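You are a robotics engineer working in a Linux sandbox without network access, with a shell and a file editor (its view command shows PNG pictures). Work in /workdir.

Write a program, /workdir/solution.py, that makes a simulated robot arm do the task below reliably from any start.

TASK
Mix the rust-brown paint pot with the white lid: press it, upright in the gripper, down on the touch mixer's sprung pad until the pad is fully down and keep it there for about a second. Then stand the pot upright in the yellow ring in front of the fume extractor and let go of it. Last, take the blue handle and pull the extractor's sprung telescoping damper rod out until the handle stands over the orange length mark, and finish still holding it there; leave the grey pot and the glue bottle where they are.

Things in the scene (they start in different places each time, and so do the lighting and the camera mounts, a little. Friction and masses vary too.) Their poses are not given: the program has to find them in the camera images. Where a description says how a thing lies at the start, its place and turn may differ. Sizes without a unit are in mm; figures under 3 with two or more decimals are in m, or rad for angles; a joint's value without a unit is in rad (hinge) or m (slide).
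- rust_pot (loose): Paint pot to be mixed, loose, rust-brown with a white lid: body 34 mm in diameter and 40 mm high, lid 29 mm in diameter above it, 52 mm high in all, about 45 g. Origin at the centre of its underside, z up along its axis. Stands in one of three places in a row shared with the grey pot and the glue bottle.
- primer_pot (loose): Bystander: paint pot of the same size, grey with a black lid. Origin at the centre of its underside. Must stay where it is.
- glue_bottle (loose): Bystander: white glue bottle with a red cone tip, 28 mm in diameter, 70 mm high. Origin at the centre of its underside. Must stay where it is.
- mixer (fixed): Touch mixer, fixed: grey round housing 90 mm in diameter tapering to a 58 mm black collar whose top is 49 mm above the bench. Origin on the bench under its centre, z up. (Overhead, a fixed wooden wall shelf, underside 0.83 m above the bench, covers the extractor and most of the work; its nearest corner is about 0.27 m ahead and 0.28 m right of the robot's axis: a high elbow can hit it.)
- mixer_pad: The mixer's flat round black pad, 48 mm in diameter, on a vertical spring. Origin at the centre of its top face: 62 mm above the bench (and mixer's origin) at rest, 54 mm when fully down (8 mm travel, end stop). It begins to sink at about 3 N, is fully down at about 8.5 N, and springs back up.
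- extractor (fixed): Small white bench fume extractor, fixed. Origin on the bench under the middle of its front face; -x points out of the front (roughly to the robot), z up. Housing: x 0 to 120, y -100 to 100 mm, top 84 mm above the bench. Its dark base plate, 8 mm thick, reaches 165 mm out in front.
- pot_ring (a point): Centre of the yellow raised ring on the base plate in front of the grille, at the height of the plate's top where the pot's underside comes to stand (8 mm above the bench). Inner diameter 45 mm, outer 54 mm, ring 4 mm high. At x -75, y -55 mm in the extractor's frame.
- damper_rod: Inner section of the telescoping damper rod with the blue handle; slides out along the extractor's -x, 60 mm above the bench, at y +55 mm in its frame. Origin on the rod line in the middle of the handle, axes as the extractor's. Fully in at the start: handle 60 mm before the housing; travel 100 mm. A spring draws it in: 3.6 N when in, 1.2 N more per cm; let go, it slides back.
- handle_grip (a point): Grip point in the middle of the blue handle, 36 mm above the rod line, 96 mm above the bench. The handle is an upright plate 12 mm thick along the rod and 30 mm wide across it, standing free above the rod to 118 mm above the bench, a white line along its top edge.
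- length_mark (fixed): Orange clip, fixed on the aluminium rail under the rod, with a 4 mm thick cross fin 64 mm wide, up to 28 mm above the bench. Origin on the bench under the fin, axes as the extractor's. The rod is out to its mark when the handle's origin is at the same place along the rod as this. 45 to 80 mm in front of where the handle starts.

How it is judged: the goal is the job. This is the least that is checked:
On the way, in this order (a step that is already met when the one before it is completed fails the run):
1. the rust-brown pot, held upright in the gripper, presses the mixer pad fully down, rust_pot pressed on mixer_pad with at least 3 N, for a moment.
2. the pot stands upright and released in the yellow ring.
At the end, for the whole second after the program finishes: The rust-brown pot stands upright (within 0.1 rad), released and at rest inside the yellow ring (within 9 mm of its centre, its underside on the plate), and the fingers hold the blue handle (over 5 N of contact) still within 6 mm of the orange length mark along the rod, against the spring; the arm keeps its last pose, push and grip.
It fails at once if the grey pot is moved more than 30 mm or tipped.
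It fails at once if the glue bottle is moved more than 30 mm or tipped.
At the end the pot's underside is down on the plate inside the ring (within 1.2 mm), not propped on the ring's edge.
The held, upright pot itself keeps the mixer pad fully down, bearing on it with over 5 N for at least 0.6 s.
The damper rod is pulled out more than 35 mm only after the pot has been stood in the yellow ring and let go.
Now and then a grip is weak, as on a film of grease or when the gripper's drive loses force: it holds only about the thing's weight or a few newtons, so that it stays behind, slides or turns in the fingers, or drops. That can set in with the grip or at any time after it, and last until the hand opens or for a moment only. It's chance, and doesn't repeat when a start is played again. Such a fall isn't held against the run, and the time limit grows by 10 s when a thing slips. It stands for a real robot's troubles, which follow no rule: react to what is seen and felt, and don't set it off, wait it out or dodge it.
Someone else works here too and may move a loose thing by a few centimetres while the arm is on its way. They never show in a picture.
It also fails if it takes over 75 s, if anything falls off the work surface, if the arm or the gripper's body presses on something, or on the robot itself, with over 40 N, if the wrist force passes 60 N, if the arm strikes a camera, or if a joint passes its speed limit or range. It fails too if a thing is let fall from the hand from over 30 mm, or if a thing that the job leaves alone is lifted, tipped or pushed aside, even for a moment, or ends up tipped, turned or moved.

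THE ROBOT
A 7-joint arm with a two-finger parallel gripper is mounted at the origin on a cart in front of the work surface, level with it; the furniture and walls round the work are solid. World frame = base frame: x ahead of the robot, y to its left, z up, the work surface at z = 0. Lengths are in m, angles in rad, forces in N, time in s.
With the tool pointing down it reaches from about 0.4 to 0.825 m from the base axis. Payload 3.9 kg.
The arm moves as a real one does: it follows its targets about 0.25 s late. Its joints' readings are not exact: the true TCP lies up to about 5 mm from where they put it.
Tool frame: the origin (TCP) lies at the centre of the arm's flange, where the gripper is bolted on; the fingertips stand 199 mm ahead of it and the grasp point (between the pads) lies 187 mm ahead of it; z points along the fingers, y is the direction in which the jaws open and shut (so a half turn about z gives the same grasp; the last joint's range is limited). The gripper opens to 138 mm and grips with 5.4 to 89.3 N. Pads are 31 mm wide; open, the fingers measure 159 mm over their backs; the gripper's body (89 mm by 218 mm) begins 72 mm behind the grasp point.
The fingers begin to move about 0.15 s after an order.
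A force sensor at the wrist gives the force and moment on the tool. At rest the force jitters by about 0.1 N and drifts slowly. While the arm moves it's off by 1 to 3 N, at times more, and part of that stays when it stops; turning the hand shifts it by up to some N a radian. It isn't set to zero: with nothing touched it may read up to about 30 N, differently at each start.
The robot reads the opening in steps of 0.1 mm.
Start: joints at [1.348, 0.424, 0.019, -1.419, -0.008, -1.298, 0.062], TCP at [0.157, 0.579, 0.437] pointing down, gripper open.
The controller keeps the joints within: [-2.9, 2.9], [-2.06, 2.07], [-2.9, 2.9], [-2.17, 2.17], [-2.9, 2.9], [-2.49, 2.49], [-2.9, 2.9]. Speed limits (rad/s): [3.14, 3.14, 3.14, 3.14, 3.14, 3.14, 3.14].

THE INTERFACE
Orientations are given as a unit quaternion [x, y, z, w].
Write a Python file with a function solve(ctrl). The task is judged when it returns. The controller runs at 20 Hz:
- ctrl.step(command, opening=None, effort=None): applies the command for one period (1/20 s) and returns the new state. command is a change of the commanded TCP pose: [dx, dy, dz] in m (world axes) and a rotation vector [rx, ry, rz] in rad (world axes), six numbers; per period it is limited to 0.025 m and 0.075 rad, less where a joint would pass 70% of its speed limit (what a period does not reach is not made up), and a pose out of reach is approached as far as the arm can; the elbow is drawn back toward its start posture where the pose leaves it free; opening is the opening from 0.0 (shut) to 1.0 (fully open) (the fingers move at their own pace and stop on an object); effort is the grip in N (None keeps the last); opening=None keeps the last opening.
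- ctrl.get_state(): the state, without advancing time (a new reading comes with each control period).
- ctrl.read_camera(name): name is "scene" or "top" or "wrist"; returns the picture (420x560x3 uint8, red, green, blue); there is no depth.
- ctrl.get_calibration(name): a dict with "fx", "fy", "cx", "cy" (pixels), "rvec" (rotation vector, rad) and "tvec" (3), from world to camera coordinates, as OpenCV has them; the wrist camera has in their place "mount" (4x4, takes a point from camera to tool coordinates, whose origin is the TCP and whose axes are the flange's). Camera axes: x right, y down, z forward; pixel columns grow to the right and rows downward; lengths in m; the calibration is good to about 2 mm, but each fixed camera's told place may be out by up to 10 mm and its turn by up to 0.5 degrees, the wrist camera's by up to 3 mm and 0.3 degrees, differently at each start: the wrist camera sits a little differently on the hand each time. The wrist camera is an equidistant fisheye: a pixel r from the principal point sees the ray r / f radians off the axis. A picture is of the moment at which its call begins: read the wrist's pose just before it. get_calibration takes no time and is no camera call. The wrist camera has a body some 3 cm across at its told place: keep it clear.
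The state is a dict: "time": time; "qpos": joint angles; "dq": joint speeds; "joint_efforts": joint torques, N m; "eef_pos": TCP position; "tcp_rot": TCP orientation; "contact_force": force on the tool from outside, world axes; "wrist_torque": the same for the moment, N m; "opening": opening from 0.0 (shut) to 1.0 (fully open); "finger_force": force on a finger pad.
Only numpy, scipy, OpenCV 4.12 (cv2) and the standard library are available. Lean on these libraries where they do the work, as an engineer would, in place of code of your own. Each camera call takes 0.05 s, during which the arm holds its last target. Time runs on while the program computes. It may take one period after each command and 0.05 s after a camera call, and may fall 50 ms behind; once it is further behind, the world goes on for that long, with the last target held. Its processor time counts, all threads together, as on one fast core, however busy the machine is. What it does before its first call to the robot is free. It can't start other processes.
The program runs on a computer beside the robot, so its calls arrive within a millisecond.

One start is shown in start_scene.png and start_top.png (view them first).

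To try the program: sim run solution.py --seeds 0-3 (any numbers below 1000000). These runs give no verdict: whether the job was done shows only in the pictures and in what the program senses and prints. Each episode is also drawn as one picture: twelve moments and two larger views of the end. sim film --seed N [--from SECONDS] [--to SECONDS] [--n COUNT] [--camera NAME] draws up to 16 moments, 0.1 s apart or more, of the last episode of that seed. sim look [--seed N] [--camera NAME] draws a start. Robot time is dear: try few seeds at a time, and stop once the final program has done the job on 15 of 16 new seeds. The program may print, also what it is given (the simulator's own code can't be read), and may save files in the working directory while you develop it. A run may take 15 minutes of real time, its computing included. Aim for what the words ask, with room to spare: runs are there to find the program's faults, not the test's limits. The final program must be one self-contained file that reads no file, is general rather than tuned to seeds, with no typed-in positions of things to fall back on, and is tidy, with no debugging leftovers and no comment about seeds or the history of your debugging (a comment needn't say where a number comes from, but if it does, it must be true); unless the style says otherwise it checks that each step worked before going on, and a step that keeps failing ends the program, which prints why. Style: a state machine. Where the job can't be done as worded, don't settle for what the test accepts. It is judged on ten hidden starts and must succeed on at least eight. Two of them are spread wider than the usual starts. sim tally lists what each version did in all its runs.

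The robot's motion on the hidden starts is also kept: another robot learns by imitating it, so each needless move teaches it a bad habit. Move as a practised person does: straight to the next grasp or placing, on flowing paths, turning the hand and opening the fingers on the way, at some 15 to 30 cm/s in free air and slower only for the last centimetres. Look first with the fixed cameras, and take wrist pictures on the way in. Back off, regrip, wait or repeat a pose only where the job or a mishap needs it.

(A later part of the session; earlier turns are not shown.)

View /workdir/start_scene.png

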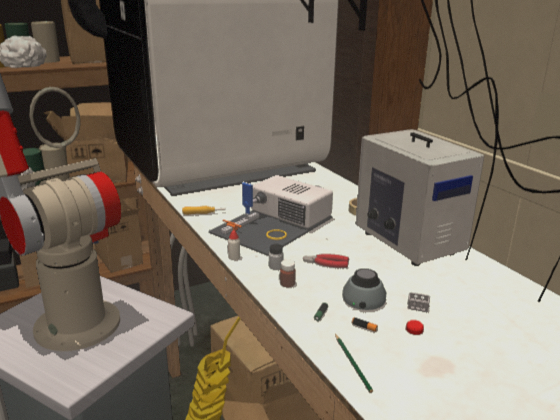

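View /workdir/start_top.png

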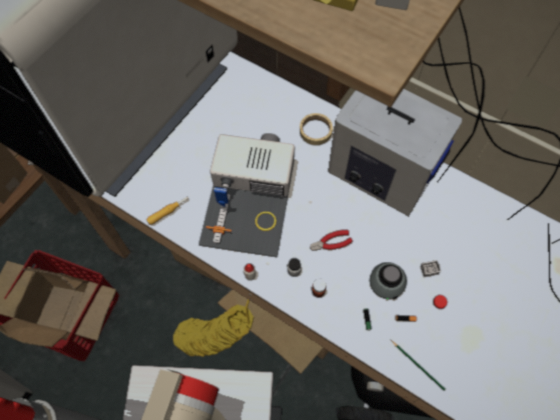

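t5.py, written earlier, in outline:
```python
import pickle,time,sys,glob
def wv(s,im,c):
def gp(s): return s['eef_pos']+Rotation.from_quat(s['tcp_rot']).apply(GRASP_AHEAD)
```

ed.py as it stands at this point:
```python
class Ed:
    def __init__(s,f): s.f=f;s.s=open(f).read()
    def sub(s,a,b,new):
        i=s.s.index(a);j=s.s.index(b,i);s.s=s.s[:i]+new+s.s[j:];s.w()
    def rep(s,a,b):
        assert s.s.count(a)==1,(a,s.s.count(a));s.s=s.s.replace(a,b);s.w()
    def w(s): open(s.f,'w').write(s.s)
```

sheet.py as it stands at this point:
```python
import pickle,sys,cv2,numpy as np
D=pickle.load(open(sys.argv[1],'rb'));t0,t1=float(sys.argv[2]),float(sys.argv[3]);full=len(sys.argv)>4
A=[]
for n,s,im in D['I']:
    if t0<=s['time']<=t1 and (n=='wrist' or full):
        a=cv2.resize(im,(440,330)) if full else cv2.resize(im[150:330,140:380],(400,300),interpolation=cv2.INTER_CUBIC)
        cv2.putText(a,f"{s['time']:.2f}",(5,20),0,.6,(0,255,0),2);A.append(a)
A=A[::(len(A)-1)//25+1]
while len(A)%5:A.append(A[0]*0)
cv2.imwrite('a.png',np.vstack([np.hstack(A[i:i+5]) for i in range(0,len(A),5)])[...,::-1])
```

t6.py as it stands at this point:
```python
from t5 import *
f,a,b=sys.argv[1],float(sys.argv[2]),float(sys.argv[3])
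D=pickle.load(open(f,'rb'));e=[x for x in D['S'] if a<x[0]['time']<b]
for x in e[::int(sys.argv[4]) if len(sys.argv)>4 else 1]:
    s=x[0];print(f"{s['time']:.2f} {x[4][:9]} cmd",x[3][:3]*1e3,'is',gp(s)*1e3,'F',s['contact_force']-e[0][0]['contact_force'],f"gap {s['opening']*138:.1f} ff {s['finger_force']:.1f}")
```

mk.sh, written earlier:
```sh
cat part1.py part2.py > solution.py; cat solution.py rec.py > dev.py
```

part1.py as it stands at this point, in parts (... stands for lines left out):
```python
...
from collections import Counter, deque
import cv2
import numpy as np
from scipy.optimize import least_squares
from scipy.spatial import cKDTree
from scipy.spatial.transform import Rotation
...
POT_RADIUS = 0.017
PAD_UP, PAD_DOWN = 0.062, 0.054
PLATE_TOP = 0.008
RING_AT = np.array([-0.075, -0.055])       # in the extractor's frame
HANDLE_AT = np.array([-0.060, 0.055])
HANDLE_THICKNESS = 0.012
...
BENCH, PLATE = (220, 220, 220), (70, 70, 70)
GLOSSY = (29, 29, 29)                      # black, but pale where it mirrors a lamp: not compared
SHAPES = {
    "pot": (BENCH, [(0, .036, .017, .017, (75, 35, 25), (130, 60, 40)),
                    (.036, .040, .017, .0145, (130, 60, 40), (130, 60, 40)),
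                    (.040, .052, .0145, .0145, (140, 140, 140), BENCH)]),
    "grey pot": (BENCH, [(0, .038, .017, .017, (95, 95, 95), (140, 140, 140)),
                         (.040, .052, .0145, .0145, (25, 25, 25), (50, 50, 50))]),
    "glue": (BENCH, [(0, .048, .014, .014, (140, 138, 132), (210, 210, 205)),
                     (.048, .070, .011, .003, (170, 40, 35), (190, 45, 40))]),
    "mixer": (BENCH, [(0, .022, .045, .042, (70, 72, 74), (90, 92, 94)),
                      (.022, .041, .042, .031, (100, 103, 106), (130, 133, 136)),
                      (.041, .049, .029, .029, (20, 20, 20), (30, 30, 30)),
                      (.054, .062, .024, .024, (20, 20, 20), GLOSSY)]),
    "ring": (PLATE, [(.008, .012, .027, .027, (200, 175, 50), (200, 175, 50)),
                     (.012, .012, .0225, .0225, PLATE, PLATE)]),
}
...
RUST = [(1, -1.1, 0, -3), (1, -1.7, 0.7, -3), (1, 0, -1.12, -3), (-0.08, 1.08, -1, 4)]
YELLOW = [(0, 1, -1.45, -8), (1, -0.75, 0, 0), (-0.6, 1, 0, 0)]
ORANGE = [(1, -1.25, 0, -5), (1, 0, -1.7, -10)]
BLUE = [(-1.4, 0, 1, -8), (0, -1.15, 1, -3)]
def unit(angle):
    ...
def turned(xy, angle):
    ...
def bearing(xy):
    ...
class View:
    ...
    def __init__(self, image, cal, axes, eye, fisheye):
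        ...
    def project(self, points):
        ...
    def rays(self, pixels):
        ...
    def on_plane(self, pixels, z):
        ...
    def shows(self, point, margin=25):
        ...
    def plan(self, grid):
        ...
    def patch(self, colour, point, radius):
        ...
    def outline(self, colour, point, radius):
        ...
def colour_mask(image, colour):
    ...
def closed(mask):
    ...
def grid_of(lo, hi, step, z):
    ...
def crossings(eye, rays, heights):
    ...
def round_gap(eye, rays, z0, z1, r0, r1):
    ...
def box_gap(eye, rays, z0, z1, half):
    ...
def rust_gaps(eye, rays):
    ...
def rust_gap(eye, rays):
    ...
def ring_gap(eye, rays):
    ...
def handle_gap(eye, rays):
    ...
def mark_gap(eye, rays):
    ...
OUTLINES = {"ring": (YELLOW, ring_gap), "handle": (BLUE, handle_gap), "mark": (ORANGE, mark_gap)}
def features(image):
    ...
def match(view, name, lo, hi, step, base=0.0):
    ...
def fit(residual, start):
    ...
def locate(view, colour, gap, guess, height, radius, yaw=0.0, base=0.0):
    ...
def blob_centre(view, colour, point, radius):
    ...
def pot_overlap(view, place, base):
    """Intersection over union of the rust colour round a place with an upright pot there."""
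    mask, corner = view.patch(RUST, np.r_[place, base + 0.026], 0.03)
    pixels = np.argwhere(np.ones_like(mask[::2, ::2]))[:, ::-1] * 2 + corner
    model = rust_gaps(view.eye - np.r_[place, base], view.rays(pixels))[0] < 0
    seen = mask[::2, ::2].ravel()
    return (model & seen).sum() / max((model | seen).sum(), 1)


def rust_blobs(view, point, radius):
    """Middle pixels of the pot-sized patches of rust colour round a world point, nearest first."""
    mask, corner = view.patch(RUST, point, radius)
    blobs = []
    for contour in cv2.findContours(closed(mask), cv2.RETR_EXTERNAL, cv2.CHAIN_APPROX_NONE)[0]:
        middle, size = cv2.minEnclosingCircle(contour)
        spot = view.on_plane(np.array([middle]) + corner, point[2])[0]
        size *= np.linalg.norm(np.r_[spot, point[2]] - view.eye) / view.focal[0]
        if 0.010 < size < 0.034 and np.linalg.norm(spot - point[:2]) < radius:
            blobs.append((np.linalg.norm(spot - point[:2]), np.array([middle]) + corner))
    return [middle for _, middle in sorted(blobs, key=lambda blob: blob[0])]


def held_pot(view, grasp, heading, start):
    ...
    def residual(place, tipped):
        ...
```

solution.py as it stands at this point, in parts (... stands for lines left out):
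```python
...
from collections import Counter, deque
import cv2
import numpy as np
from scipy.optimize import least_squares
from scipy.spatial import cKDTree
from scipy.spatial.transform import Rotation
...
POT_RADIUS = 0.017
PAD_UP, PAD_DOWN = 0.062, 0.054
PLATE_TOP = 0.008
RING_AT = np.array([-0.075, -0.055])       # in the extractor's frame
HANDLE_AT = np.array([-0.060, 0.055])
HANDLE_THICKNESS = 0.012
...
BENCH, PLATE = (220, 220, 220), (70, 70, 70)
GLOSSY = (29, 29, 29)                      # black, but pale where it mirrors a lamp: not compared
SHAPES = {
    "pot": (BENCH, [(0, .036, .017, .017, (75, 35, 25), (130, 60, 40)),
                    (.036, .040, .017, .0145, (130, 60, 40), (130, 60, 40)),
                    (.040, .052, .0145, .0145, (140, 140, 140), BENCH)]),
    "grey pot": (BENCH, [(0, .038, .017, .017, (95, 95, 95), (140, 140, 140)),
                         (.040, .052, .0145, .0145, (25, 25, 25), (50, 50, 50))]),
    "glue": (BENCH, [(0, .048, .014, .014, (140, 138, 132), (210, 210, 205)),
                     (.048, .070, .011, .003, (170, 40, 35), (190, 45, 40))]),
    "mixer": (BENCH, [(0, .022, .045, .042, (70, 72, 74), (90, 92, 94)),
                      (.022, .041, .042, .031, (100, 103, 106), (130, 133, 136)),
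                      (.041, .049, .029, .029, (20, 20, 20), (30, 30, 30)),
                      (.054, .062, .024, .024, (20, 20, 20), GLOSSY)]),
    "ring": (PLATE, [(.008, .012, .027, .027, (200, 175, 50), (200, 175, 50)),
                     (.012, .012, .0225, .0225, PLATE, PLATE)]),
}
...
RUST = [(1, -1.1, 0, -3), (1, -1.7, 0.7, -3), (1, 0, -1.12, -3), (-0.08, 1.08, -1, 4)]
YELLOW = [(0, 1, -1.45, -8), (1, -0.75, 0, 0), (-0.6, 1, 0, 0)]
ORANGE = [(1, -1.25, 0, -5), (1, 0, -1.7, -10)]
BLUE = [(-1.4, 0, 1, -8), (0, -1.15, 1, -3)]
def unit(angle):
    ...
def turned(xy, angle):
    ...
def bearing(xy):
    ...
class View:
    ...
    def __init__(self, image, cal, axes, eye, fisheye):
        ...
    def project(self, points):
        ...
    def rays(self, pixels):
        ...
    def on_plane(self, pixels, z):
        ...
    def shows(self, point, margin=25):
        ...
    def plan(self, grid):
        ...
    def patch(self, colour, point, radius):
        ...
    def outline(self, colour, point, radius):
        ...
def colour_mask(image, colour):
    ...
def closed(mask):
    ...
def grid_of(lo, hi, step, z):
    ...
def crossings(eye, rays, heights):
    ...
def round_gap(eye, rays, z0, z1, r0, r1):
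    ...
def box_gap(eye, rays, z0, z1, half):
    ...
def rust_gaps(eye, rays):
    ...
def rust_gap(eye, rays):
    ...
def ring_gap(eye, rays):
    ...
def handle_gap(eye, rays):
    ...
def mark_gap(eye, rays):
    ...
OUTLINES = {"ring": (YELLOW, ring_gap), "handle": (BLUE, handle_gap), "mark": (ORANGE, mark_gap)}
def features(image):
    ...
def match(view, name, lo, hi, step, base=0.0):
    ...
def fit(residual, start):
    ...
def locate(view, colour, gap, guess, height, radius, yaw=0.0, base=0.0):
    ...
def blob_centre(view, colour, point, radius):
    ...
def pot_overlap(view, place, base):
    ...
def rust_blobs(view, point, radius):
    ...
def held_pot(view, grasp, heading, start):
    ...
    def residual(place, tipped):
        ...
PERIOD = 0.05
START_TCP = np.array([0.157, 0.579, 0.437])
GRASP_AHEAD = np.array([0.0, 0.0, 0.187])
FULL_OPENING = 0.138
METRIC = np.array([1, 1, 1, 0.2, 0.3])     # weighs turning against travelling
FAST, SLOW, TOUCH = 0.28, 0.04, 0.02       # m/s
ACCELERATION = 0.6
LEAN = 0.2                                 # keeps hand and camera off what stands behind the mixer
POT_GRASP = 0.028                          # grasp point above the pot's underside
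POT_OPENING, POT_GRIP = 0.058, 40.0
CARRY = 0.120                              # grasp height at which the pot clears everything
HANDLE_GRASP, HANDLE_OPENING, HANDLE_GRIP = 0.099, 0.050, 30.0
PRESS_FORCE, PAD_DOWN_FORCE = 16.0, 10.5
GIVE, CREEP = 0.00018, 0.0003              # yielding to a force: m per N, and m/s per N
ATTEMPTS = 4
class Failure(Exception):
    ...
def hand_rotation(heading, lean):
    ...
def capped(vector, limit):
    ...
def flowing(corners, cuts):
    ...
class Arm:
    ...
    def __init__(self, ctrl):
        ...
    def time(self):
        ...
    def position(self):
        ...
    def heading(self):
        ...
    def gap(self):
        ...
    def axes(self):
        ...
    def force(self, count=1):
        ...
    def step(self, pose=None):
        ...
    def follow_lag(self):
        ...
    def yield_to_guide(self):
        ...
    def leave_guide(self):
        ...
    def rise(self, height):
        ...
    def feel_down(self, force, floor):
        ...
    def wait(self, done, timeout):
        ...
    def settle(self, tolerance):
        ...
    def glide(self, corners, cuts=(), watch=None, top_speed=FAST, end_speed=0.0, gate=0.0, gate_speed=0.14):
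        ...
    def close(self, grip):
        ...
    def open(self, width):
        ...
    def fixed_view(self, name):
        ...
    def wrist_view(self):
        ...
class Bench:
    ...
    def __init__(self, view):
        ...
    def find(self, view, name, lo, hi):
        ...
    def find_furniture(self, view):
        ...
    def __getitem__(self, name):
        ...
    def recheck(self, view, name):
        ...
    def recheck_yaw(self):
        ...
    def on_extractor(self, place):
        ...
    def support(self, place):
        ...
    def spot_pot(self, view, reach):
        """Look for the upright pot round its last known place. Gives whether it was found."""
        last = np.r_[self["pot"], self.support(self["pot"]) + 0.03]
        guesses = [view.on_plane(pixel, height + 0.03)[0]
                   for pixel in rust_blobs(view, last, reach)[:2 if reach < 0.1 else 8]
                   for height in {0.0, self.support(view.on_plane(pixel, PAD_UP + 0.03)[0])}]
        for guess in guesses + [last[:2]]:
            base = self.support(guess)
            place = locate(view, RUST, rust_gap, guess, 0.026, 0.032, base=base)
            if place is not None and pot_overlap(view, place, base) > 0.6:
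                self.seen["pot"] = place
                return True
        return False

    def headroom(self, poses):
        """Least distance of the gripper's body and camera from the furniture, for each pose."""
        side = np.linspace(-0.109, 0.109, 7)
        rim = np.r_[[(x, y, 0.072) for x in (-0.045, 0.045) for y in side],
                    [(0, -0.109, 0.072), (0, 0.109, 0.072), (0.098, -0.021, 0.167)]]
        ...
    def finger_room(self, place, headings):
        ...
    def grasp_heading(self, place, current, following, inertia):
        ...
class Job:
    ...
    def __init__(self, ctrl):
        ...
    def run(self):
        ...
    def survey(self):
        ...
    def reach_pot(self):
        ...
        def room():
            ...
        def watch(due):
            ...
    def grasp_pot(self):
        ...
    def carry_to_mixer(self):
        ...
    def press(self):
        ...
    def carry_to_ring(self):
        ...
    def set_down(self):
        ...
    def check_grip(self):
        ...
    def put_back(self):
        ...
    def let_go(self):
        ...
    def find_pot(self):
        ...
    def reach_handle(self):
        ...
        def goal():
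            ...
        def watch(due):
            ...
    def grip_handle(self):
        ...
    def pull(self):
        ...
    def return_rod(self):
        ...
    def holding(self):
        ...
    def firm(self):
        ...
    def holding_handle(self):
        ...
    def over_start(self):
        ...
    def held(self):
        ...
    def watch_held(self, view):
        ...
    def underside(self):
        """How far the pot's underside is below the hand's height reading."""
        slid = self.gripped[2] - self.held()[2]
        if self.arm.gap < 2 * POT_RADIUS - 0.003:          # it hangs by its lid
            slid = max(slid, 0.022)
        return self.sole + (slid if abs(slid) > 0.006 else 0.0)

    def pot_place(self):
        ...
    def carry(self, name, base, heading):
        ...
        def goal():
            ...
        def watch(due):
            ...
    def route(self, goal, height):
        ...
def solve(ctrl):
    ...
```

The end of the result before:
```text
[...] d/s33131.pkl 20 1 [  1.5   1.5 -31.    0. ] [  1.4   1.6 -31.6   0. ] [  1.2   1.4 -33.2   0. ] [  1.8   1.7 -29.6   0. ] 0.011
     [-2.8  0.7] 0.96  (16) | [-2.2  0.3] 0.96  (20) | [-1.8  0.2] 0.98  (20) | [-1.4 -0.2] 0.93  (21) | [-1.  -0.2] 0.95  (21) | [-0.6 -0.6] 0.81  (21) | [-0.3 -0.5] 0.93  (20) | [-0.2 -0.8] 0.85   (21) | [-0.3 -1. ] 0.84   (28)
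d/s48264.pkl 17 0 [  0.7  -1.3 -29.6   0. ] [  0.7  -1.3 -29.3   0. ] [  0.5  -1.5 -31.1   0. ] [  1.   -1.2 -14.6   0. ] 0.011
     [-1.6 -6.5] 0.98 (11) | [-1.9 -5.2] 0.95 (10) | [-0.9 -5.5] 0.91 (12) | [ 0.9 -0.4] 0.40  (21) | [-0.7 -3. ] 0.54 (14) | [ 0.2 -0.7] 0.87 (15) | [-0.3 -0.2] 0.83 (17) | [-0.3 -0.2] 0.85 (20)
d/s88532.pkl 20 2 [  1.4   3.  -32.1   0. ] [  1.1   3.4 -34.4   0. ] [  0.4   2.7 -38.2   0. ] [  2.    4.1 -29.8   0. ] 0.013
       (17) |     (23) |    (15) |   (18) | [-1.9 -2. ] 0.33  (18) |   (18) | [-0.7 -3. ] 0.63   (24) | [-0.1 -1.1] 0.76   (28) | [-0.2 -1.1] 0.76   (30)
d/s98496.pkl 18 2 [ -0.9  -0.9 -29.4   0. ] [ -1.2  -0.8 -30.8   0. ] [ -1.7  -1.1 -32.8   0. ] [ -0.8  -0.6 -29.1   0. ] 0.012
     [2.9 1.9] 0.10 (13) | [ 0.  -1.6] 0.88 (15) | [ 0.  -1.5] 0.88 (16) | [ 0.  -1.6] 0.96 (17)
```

```bash
cd /workdir; cat > t11.py <<'E'
from t5 import *
A=[]
for f in sys.argv[1:]:
    D=pickle.load(open(f,'rb'));x=[x for x in D['S'] if x[4]=='grasp_pot'][0];pot=x[3][:2];r1=[];r2=[]
    for n,s,im in D['I']:
        if n=='wrist' and s['time']<x[0]['time']:
            v=wv(s,im,D['c']['wrist'])
            if not v.shows(np.r_[pot,.03],15):continue
            u=v.project(np.r_[pot,.03]);c=cv2.getRectSubPix(im,(80,80),tuple(np.round(u)+.5));m=colour_mask(c,RUST)
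            r1.append(c);r2.append(np.dstack([m*255,closed(m)*255,m*255]).astype('u1'))
    for r in(r1,r2): A.append(np.hstack((r+[r[0]*0]*9)[:9]))
cv2.imwrite('a.png',cv2.resize(np.vstack(A),None,fx=2.7,fy=2.7,interpolation=cv2.INTER_NEAREST)[...,::-1])
E
python3 t11.py d/s02518.pkl d/s88532.pkl d/s48264.pkl d/s02720.pkl
```

View /workdir/a.png

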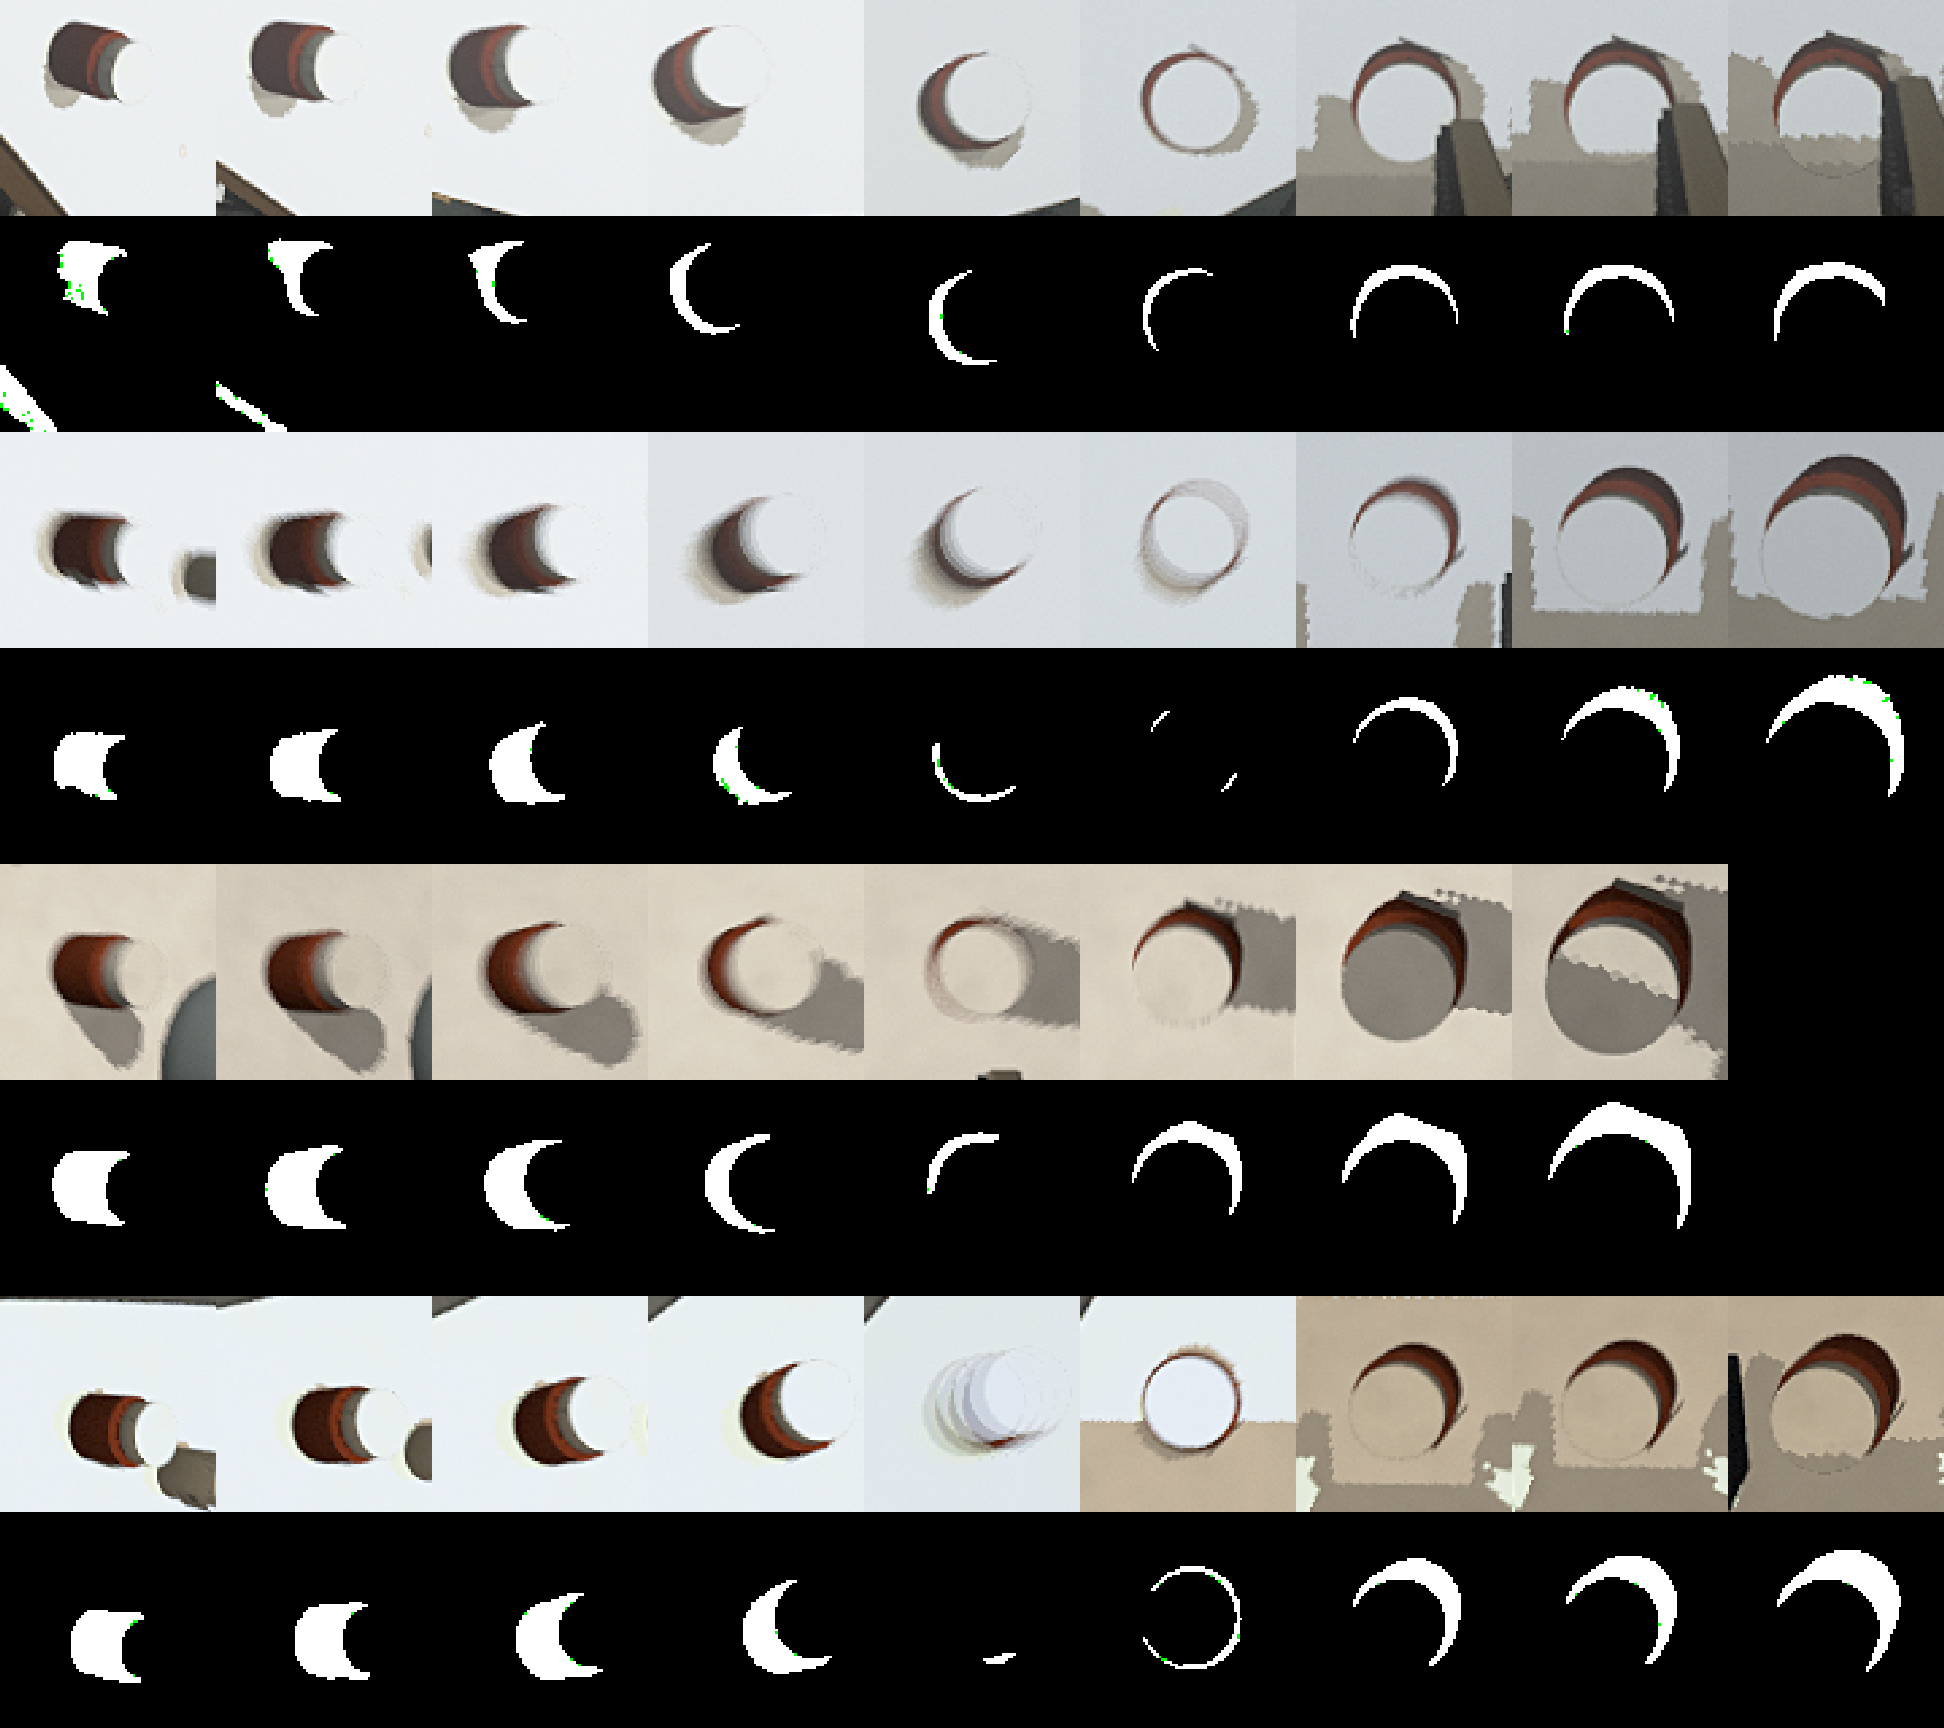

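```bash
cd /workdir; python3 - <<'E'
from ed import Ed
e=Ed('part1.py')
e.rep('''    """Intersection over union of the rust colour round a place with an upright pot there."""''','''    """How well the rust colour round a place agrees with an upright pot there, from 0 to 1."""''')
e.sub("    model = rust_gaps(view.eye","def rust_blobs",'''    whole, shoulder = np.array(rust_gaps(view.eye - np.r_[place, base], view.rays(pixels))) < 0
    seen = mask[::2, ::2].ravel()
    return (whole & seen).sum() / max((shoulder | seen).sum(), 1)


''')
e=Ed('part2.py')
e.rep('''                self.seen["pot"] = place
                return True
        return False
''','''                self.seen["pot"] = place
                return True
        if self.support(last[:2]) > 0 or not view.shows(last, 15):
            return False
        place, score = match(view, "pot", last[:2] - 0.045, last[:2] + 0.045, 0.0015)   # copes better with blur
        if score > 0.75:
            self.seen["pot"] = place
        return score > 0.75
''')
e.rep("return self.sole + (slid if abs(slid) > 0.006 else 0.0)","return self.sole + (slid if slid > 0.007 else 0.0)")
E
sh mk.sh
cat > fault.py <<'E'

def FAULT(job, log, c, o, e):
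    """Development only: (state, seconds into it, duration, kind)."""
    name, delay, dur, kind = SPEC
    t = job.arm.time
    t0 = next((t for t, n in log['T'] if n == name), None)
    if t0 is None or t < t0 + delay or log.get('over'): return c, o, e
    if t > t0 + delay + dur or o > 0.2: log['over'] = True; return c, o, e
    if kind == 'drop': return c, 0.27, e
    return c, o, 5.4
E
mkf(){ cat dev.py fault.py > f_$1.py; echo "SPEC=$2" >> f_$1.py; }
mkf a "('carry_to_mixer',1.1,.25,'drop')"; mkf b "('carry_to_ring',1.2,.25,'drop')"; mkf c "('press',.9,9,'weak')"; mkf d "('pull',.3,9,'weak')"
F='drawn\|survey\|printed'
sim run dev.py --seeds 9-9 | grep -v "$F"; sim run f_a.py --seeds 14-14 | grep -v "$F"; sim run f_b.py --seeds 15-15 | grep -v "$F"; sim run f_c.py --seeds 4-4 | grep -v "$F"; sim run f_d.py --seeds 1-1 | grep -v "$F"
```

```text
seed 9: ran (21.95 s, 0.2 s of it while the program computed)
  peaks (forces smoothed over 0.04 s; joint_speed as a share of its limit): {'wrist_N': 22.54, 'joint_speed': 0.38}; upsets: ['rust_pot was moved 22 mm at 3.2 s']
      0.2 s  reach_pot
              h -1.47 room [138.8] head [60.] lat 1.4 q4 -2.06 ['pot', 'ring', 'grey pot', 'glue']
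      4.7 s  grasp_pot
              [ -0.6  -0.  -32.5   0. ] sole 28.7
      5.3 s  carry_to_mixer
              held [ -1.    0.1 -31.8   0. ] head 37 True
      7.9 s  press
              sole 28.7 F [ 0.2 -0.3 -0.1  0.6 -0.1 -0.2  0.3  1.6  2.5]
      8.8 s  let_go
      9.1 s  find_pot
      9.2 s  reach_pot
              h -0.71 room [88.3] head [36.4] lat 2.5 q4 -1.68 ['pot', 'ring', 'grey pot', 'glue', 'mixer']
      9.4 s  grasp_pot
              [  3.6   0.  -11.4   0. ] sole 27.3
     10.1 s  press
              sole 26.1 F [-0.1  0.9  3.8  6.   7.3 14.5 17.7 18.4 19.1 19.9 20.4 21.  21.6 22.2 22.9]
     12.1 s  carry_to_ring
              held [  2.    1.  -19.8   0. ] head 36 True
     13.6 s  check_grip
     13.8 s  carry_to_ring
              held [ 3.8 -0.3 -9.5  0. ] head 60 True
     15.1 s  set_down
              dz -2.0 off [-0.1 -0.4]
     16.4 s  reach_handle
              ['pot', 'ring', 'grey pot', 'glue', 'mixer', 'handle', 'mark'] yaw 0.102 pull [-55.1   1.4]
     18.1 s  grip_handle
     18.8 s  pull
              err [ 0.4 -0.5] F [10.5 -0.5  2.2] yld [ 0.1 -1.2  3. ] ff 30
    LOG d/s02518.pkl
1 run
seed 14: ran (24.5 s, 0.2 s of it while the program computed)
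  peaks (forces smoothed over 0.04 s; joint_speed as a share of its limit): {'wrist_N': 30.76, 'joint_speed': 0.45}
      0.2 s  reach_pot
              h 0.35 room [43.2] head [60.] lat 4.6 q4 -2.01 ['glue', 'ring', 'grey pot', 'mixer', 'pot']
      5.0 s  grasp_pot
              [ -2.2  -0.  -29.9   0. ] sole 28.7
      5.7 s  carry_to_mixer
              held [ -2.8   0.5 -33.1   0. ] head 60 True
      7.3 s  check_grip
      7.5 s  let_go
      7.9 s  find_pot
      9.3 s  reach_pot
              h -0.65 room [27.9] head [60.] lat 1.6 q4 -2.07 ['glue', 'ring', 'grey pot', 'mixer', 'pot']
     10.9 s  grasp_pot
              [  1.   -0.  -30.8   0. ] sole 28.7
     11.5 s  carry_to_mixer
              held [  1.2  -0.  -30.    0. ] head 60 True
     13.0 s  press
              sole 28.7 F [ 2.8  4.   5.3  6.2 10.2 20.7 27.  30.4 26.2 21.8 20.2 21.  20.8 20.1 19.6]
     15.2 s  carry_to_ring
              held [  1.3  -0.1 -29.4   0. ] head 57 True
     17.6 s  set_down
              dz -2.2 off [ 1.1 -0.3]
     18.9 s  reach_handle
              ['glue', 'ring', 'grey pot', 'mixer', 'pot', 'handle', 'mark'] yaw 0.133 pull [-57.2   2. ]
     20.6 s  grip_handle
     21.2 s  pull
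              err [0.1 2.7] F [10.7  0.2  2. ] yld [ 0.1 -0.9  2.9] ff 30
    LOG d/s98496.pkl
1 run
seed 15: ran (17.17 s, 0.17 s of it while the program computed)
  peaks (forces smoothed over 0.04 s; joint_speed as a share of its limit): {'wrist_N': 23.7, 'joint_speed': 0.4}
      0.2 s  reach_pot
              h -1.35 room [72.6] head [60.] lat 5.9 q4 -2.04 ['pot', 'glue', 'grey pot', 'ring']
      4.7 s  grasp_pot
              [  2.6   0.  -31.7   0. ] sole 28.7
      5.3 s  carry_to_mixer
              held [  2.3   0.6 -34.    0. ] head 49 True
      7.6 s  press
              sole 28.9 F [ 1.9  3.6  4.7  6.2  7.6 14.1 17.6 19.2 20.9 22.5 24.1 22.7 20.6 20.3 20.4]
      9.8 s  carry_to_ring
              held [  1.8   1.1 -36.5   0. ] head 45 True
     11.6 s  check_grip
     11.8 s  let_go
     12.2 s  find_pot
    Stopped: the pot is not to be seen standing upright
    LOG d/s88532.pkl
1 run
seed 4: ran (22.81 s, 0.16 s of it while the program computed)
  peaks (forces smoothed over 0.04 s; joint_speed as a share of its limit): {'wrist_N': 29.38, 'joint_speed': 0.43}
      0.2 s  reach_pot
              h 1.78 room [19.4] head [60.] lat 3.5 q4 -1.92 ['glue', 'ring', 'pot', 'grey pot']
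      5.0 s  grasp_pot
              [ -2.   -0.  -33.7   0. ] sole 28.7
      5.6 s  carry_to_mixer
              held [ -2.3   0.1 -34.5   0. ] head 60 False
      8.5 s  press
              sole 28.7 F [-1.  -0.9 -0.2 -0.4  0.6 -0.7  1.8  4.1  5.2  5.9  7.1  9.5 11.1  6.9  6.1]
      9.9 s  let_go
     10.2 s  find_pot
     10.5 s  reach_pot
              h -0.64 room [38.1] head [60.] lat 0.0 q4 -1.90 ['glue', 'ring', 'pot', 'grey pot']
     10.6 s  grasp_pot
              [ -3.2  -0.  -31.6   0. ] sole 29.0
     11.1 s  press
              sole 28.7 F [ 3.4  4.   4.7  5.5  6.8 20.  26.1 28.1 25.1 20.6 19.1 20.  20.2 19.5 18.9]
     12.9 s  carry_to_ring
              held [ -3.4  -0.  -33.1   0. ] head 60 False
     15.5 s  set_down
              dz -2.3 off [0.4 0.2]
     17.2 s  reach_handle
              ['glue', 'ring', 'pot', 'grey pot', 'handle', 'mark'] yaw -0.141 pull [-57.5   2.6]
     19.0 s  grip_handle
     19.6 s  pull
              err [0.  2.7] F [11.   1.9  1.3] yld [0.3 2.4 2.6] ff 30
    LOG d/s26752.pkl
1 run
seed 1: ran (22.07 s, 0.17 s of it while the program computed)
  peaks (forces smoothed over 0.04 s; joint_speed as a share of its limit): {'wrist_N': 26.04, 'joint_speed': 0.42}
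      0.2 s  reach_pot
              h -1.43 room [22.] head [60.] lat 1.9 q4 -2.05 ['pot', 'glue', 'grey pot', 'ring']
      5.3 s  grasp_pot
              [  0.4   0.  -29.6   0. ] sole 28.7
      5.9 s  carry_to_mixer
              held [  0.2   0.1 -30.4   0. ] head 60 True
      8.0 s  press
              sole 28.9 F [ 0.4  2.7  3.9  5.   6.9 15.2 20.1 21.7 23.5 25.7 24.3 21.7 20.3 20.5 21. ]
     10.2 s  carry_to_ring
              held [  0.2   0.1 -30.9   0. ] head 36 True
     12.6 s  set_down
              dz -3.5 off [ 1.6 -0.4]
     14.2 s  reach_handle
              ['pot', 'glue', 'grey pot', 'ring', 'mixer', 'mark', 'handle'] yaw 0.166 pull [-68.9   1.7]
     15.9 s  grip_handle
     16.5 s  pull
              err [-55.9   0.8] F [6.5 0.2 8.7] yld [ 0.  -0.1  2.4] ff 5
     16.9 s  return_rod
     18.2 s  grip_handle
     18.7 s  pull
              err [-0.4  2. ] F [12.4 -1.4 -0.3] yld [ 0.4 -2.2 -0.4] ff 30
    LOG d/s96713.pkl
1 run
```

```bash
cd /workdir; python3 sheet.py d/s02518.pkl 7.0 15.5; mv a.png b.png; python3 sheet.py d/s88532.pkl 11 20 full; python3 t6.py d/s02518.pkl 5.3 9.2 3; ls -t pics | head -5
```

View /workdir/b.png

View /workdir/a.png

```text
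5.35 carry_to_ cmd [427.8 -29.6  29.5] is [427.4 -29.4  28.7] F [0. 0. 0.] gap 33.5 ff 40.0
5.50 carry_to_ cmd [427.8 -29.6  43. ] is [427.4 -29.4  28.7] F [ 0.3 -0.5 -0.6] gap 33.5 ff 40.0
5.70 carry_to_ cmd [427.8 -29.6  83.5] is [419.8 -31.3  37.2] F [-3.  -2.5 -6. ] gap 33.5 ff 40.0
5.90 carry_to_ cmd [429.1 -38.  114.7] is [423.9 -29.5  71.3] F [ 1.5 -0.3 -6.1] gap 33.5 ff 40.0
6.10 carry_to_ cmd [434.  -70.3 120.7] is [427.2 -33.5 101.7] F [ 1.5 -0.4 -5.9] gap 33.5 ff 40.0
6.25 carry_to_ cmd [ 439.6 -106.6  120.7] is [431.8 -54.7 114. ] F [ 1.6  0.2 -5.2] gap 33.5 ff 40.0
6.45 carry_to_ cmd [ 447.8 -158.4  120.7] is [436.6 -95.9 118. ] F [ 0.   1.1 -5.8] gap 33.5 ff 40.0
6.65 carry_to_ cmd [ 455.7 -210.   120.7] is [ 444.2 -147.6  118.6] F [ 0.4  0.8 -5.8] gap 33.5 ff 40.0
6.85 carry_to_ cmd [ 463.7 -261.6  120.7] is [ 453.4 -198.1  119.6] F [ 1.9 -0.6 -6. ] gap 33.8 ff 18.1
7.00 carry_to_ cmd [ 469.7 -300.3  120.7] is [ 459.4 -235.5  121.5] F [-0.7 -0.3 -5.2] gap 33.8 ff 17.3
7.20 carry_to_ cmd [ 480.2 -348.2  120.7] is [ 467.5 -288.9  122.3] F [ 1.4 -1.5 -6.9] gap 33.8 ff 17.3
7.40 carry_to_ cmd [ 487.3 -389.4  120.5] is [ 476.1 -340.3  122.5] F [ 1.1 -1.8 -5.1] gap 33.8 ff 17.3
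7.60 carry_to_ cmd [ 490.8 -411.1  112.1] is [ 482.8 -383.2  121.7] F [ 0.5 -1.7 -6.1] gap 33.8 ff 17.3
7.75 carry_to_ cmd [ 491.3 -414.6  105.2] is [ 485.9 -403.2  117.7] F [ 1.  -1.5 -5.7] gap 33.8 ff 17.3
7.95 press cmd [ 491.7 -415.4   98.7] is [ 491.1 -412.6  108.5] F [ 1.6 -0.9 -5.9] gap 33.8 ff 17.3
8.10 press cmd [ 491.7 -415.4   95.7] is [ 495.3 -413.6  102.2] F [ 0.9 -1.4 -6.2] gap 33.8 ff 17.3
8.25 press cmd [ 491.7 -415.4   92.7] is [ 498.  -414.9   99.1] F [ 1.5 -1.1 -5.5] gap 33.8 ff 17.3
8.40 press cmd [ 491.7 -415.4   89.7] is [ 499.9 -417.2   97.6] F [ 1.2 -1.2 -5.8] gap 33.8 ff 17.3
8.55 press cmd [ 491.7 -415.4   86.7] is [ 497.  -416.3   93.3] F [ 0.6 -1.5 -5.7] gap 33.8 ff 17.3
8.70 press cmd [ 491.7 -415.4   83.7] is [ 495.5 -415.8   90.1] F [ 1.3 -0.6 -3.6] gap 33.8 ff 17.3
8.85 press cmd [ 491.7 -415.4   84.9] is [ 495.  -415.4   87.3] F [ 2.7 -1.9 -2.3] gap 33.5 ff 40.0
9.00 press cmd [ 491.7 -415.4   84.9] is [ 493.1 -413.7   84.6] F [-0.1  0.3 -4.3] gap 39.3 ff 0.0
film_42_1.png
film_41_4.png
film_40_15.png
film_39_14.png
film_38_9.png
```

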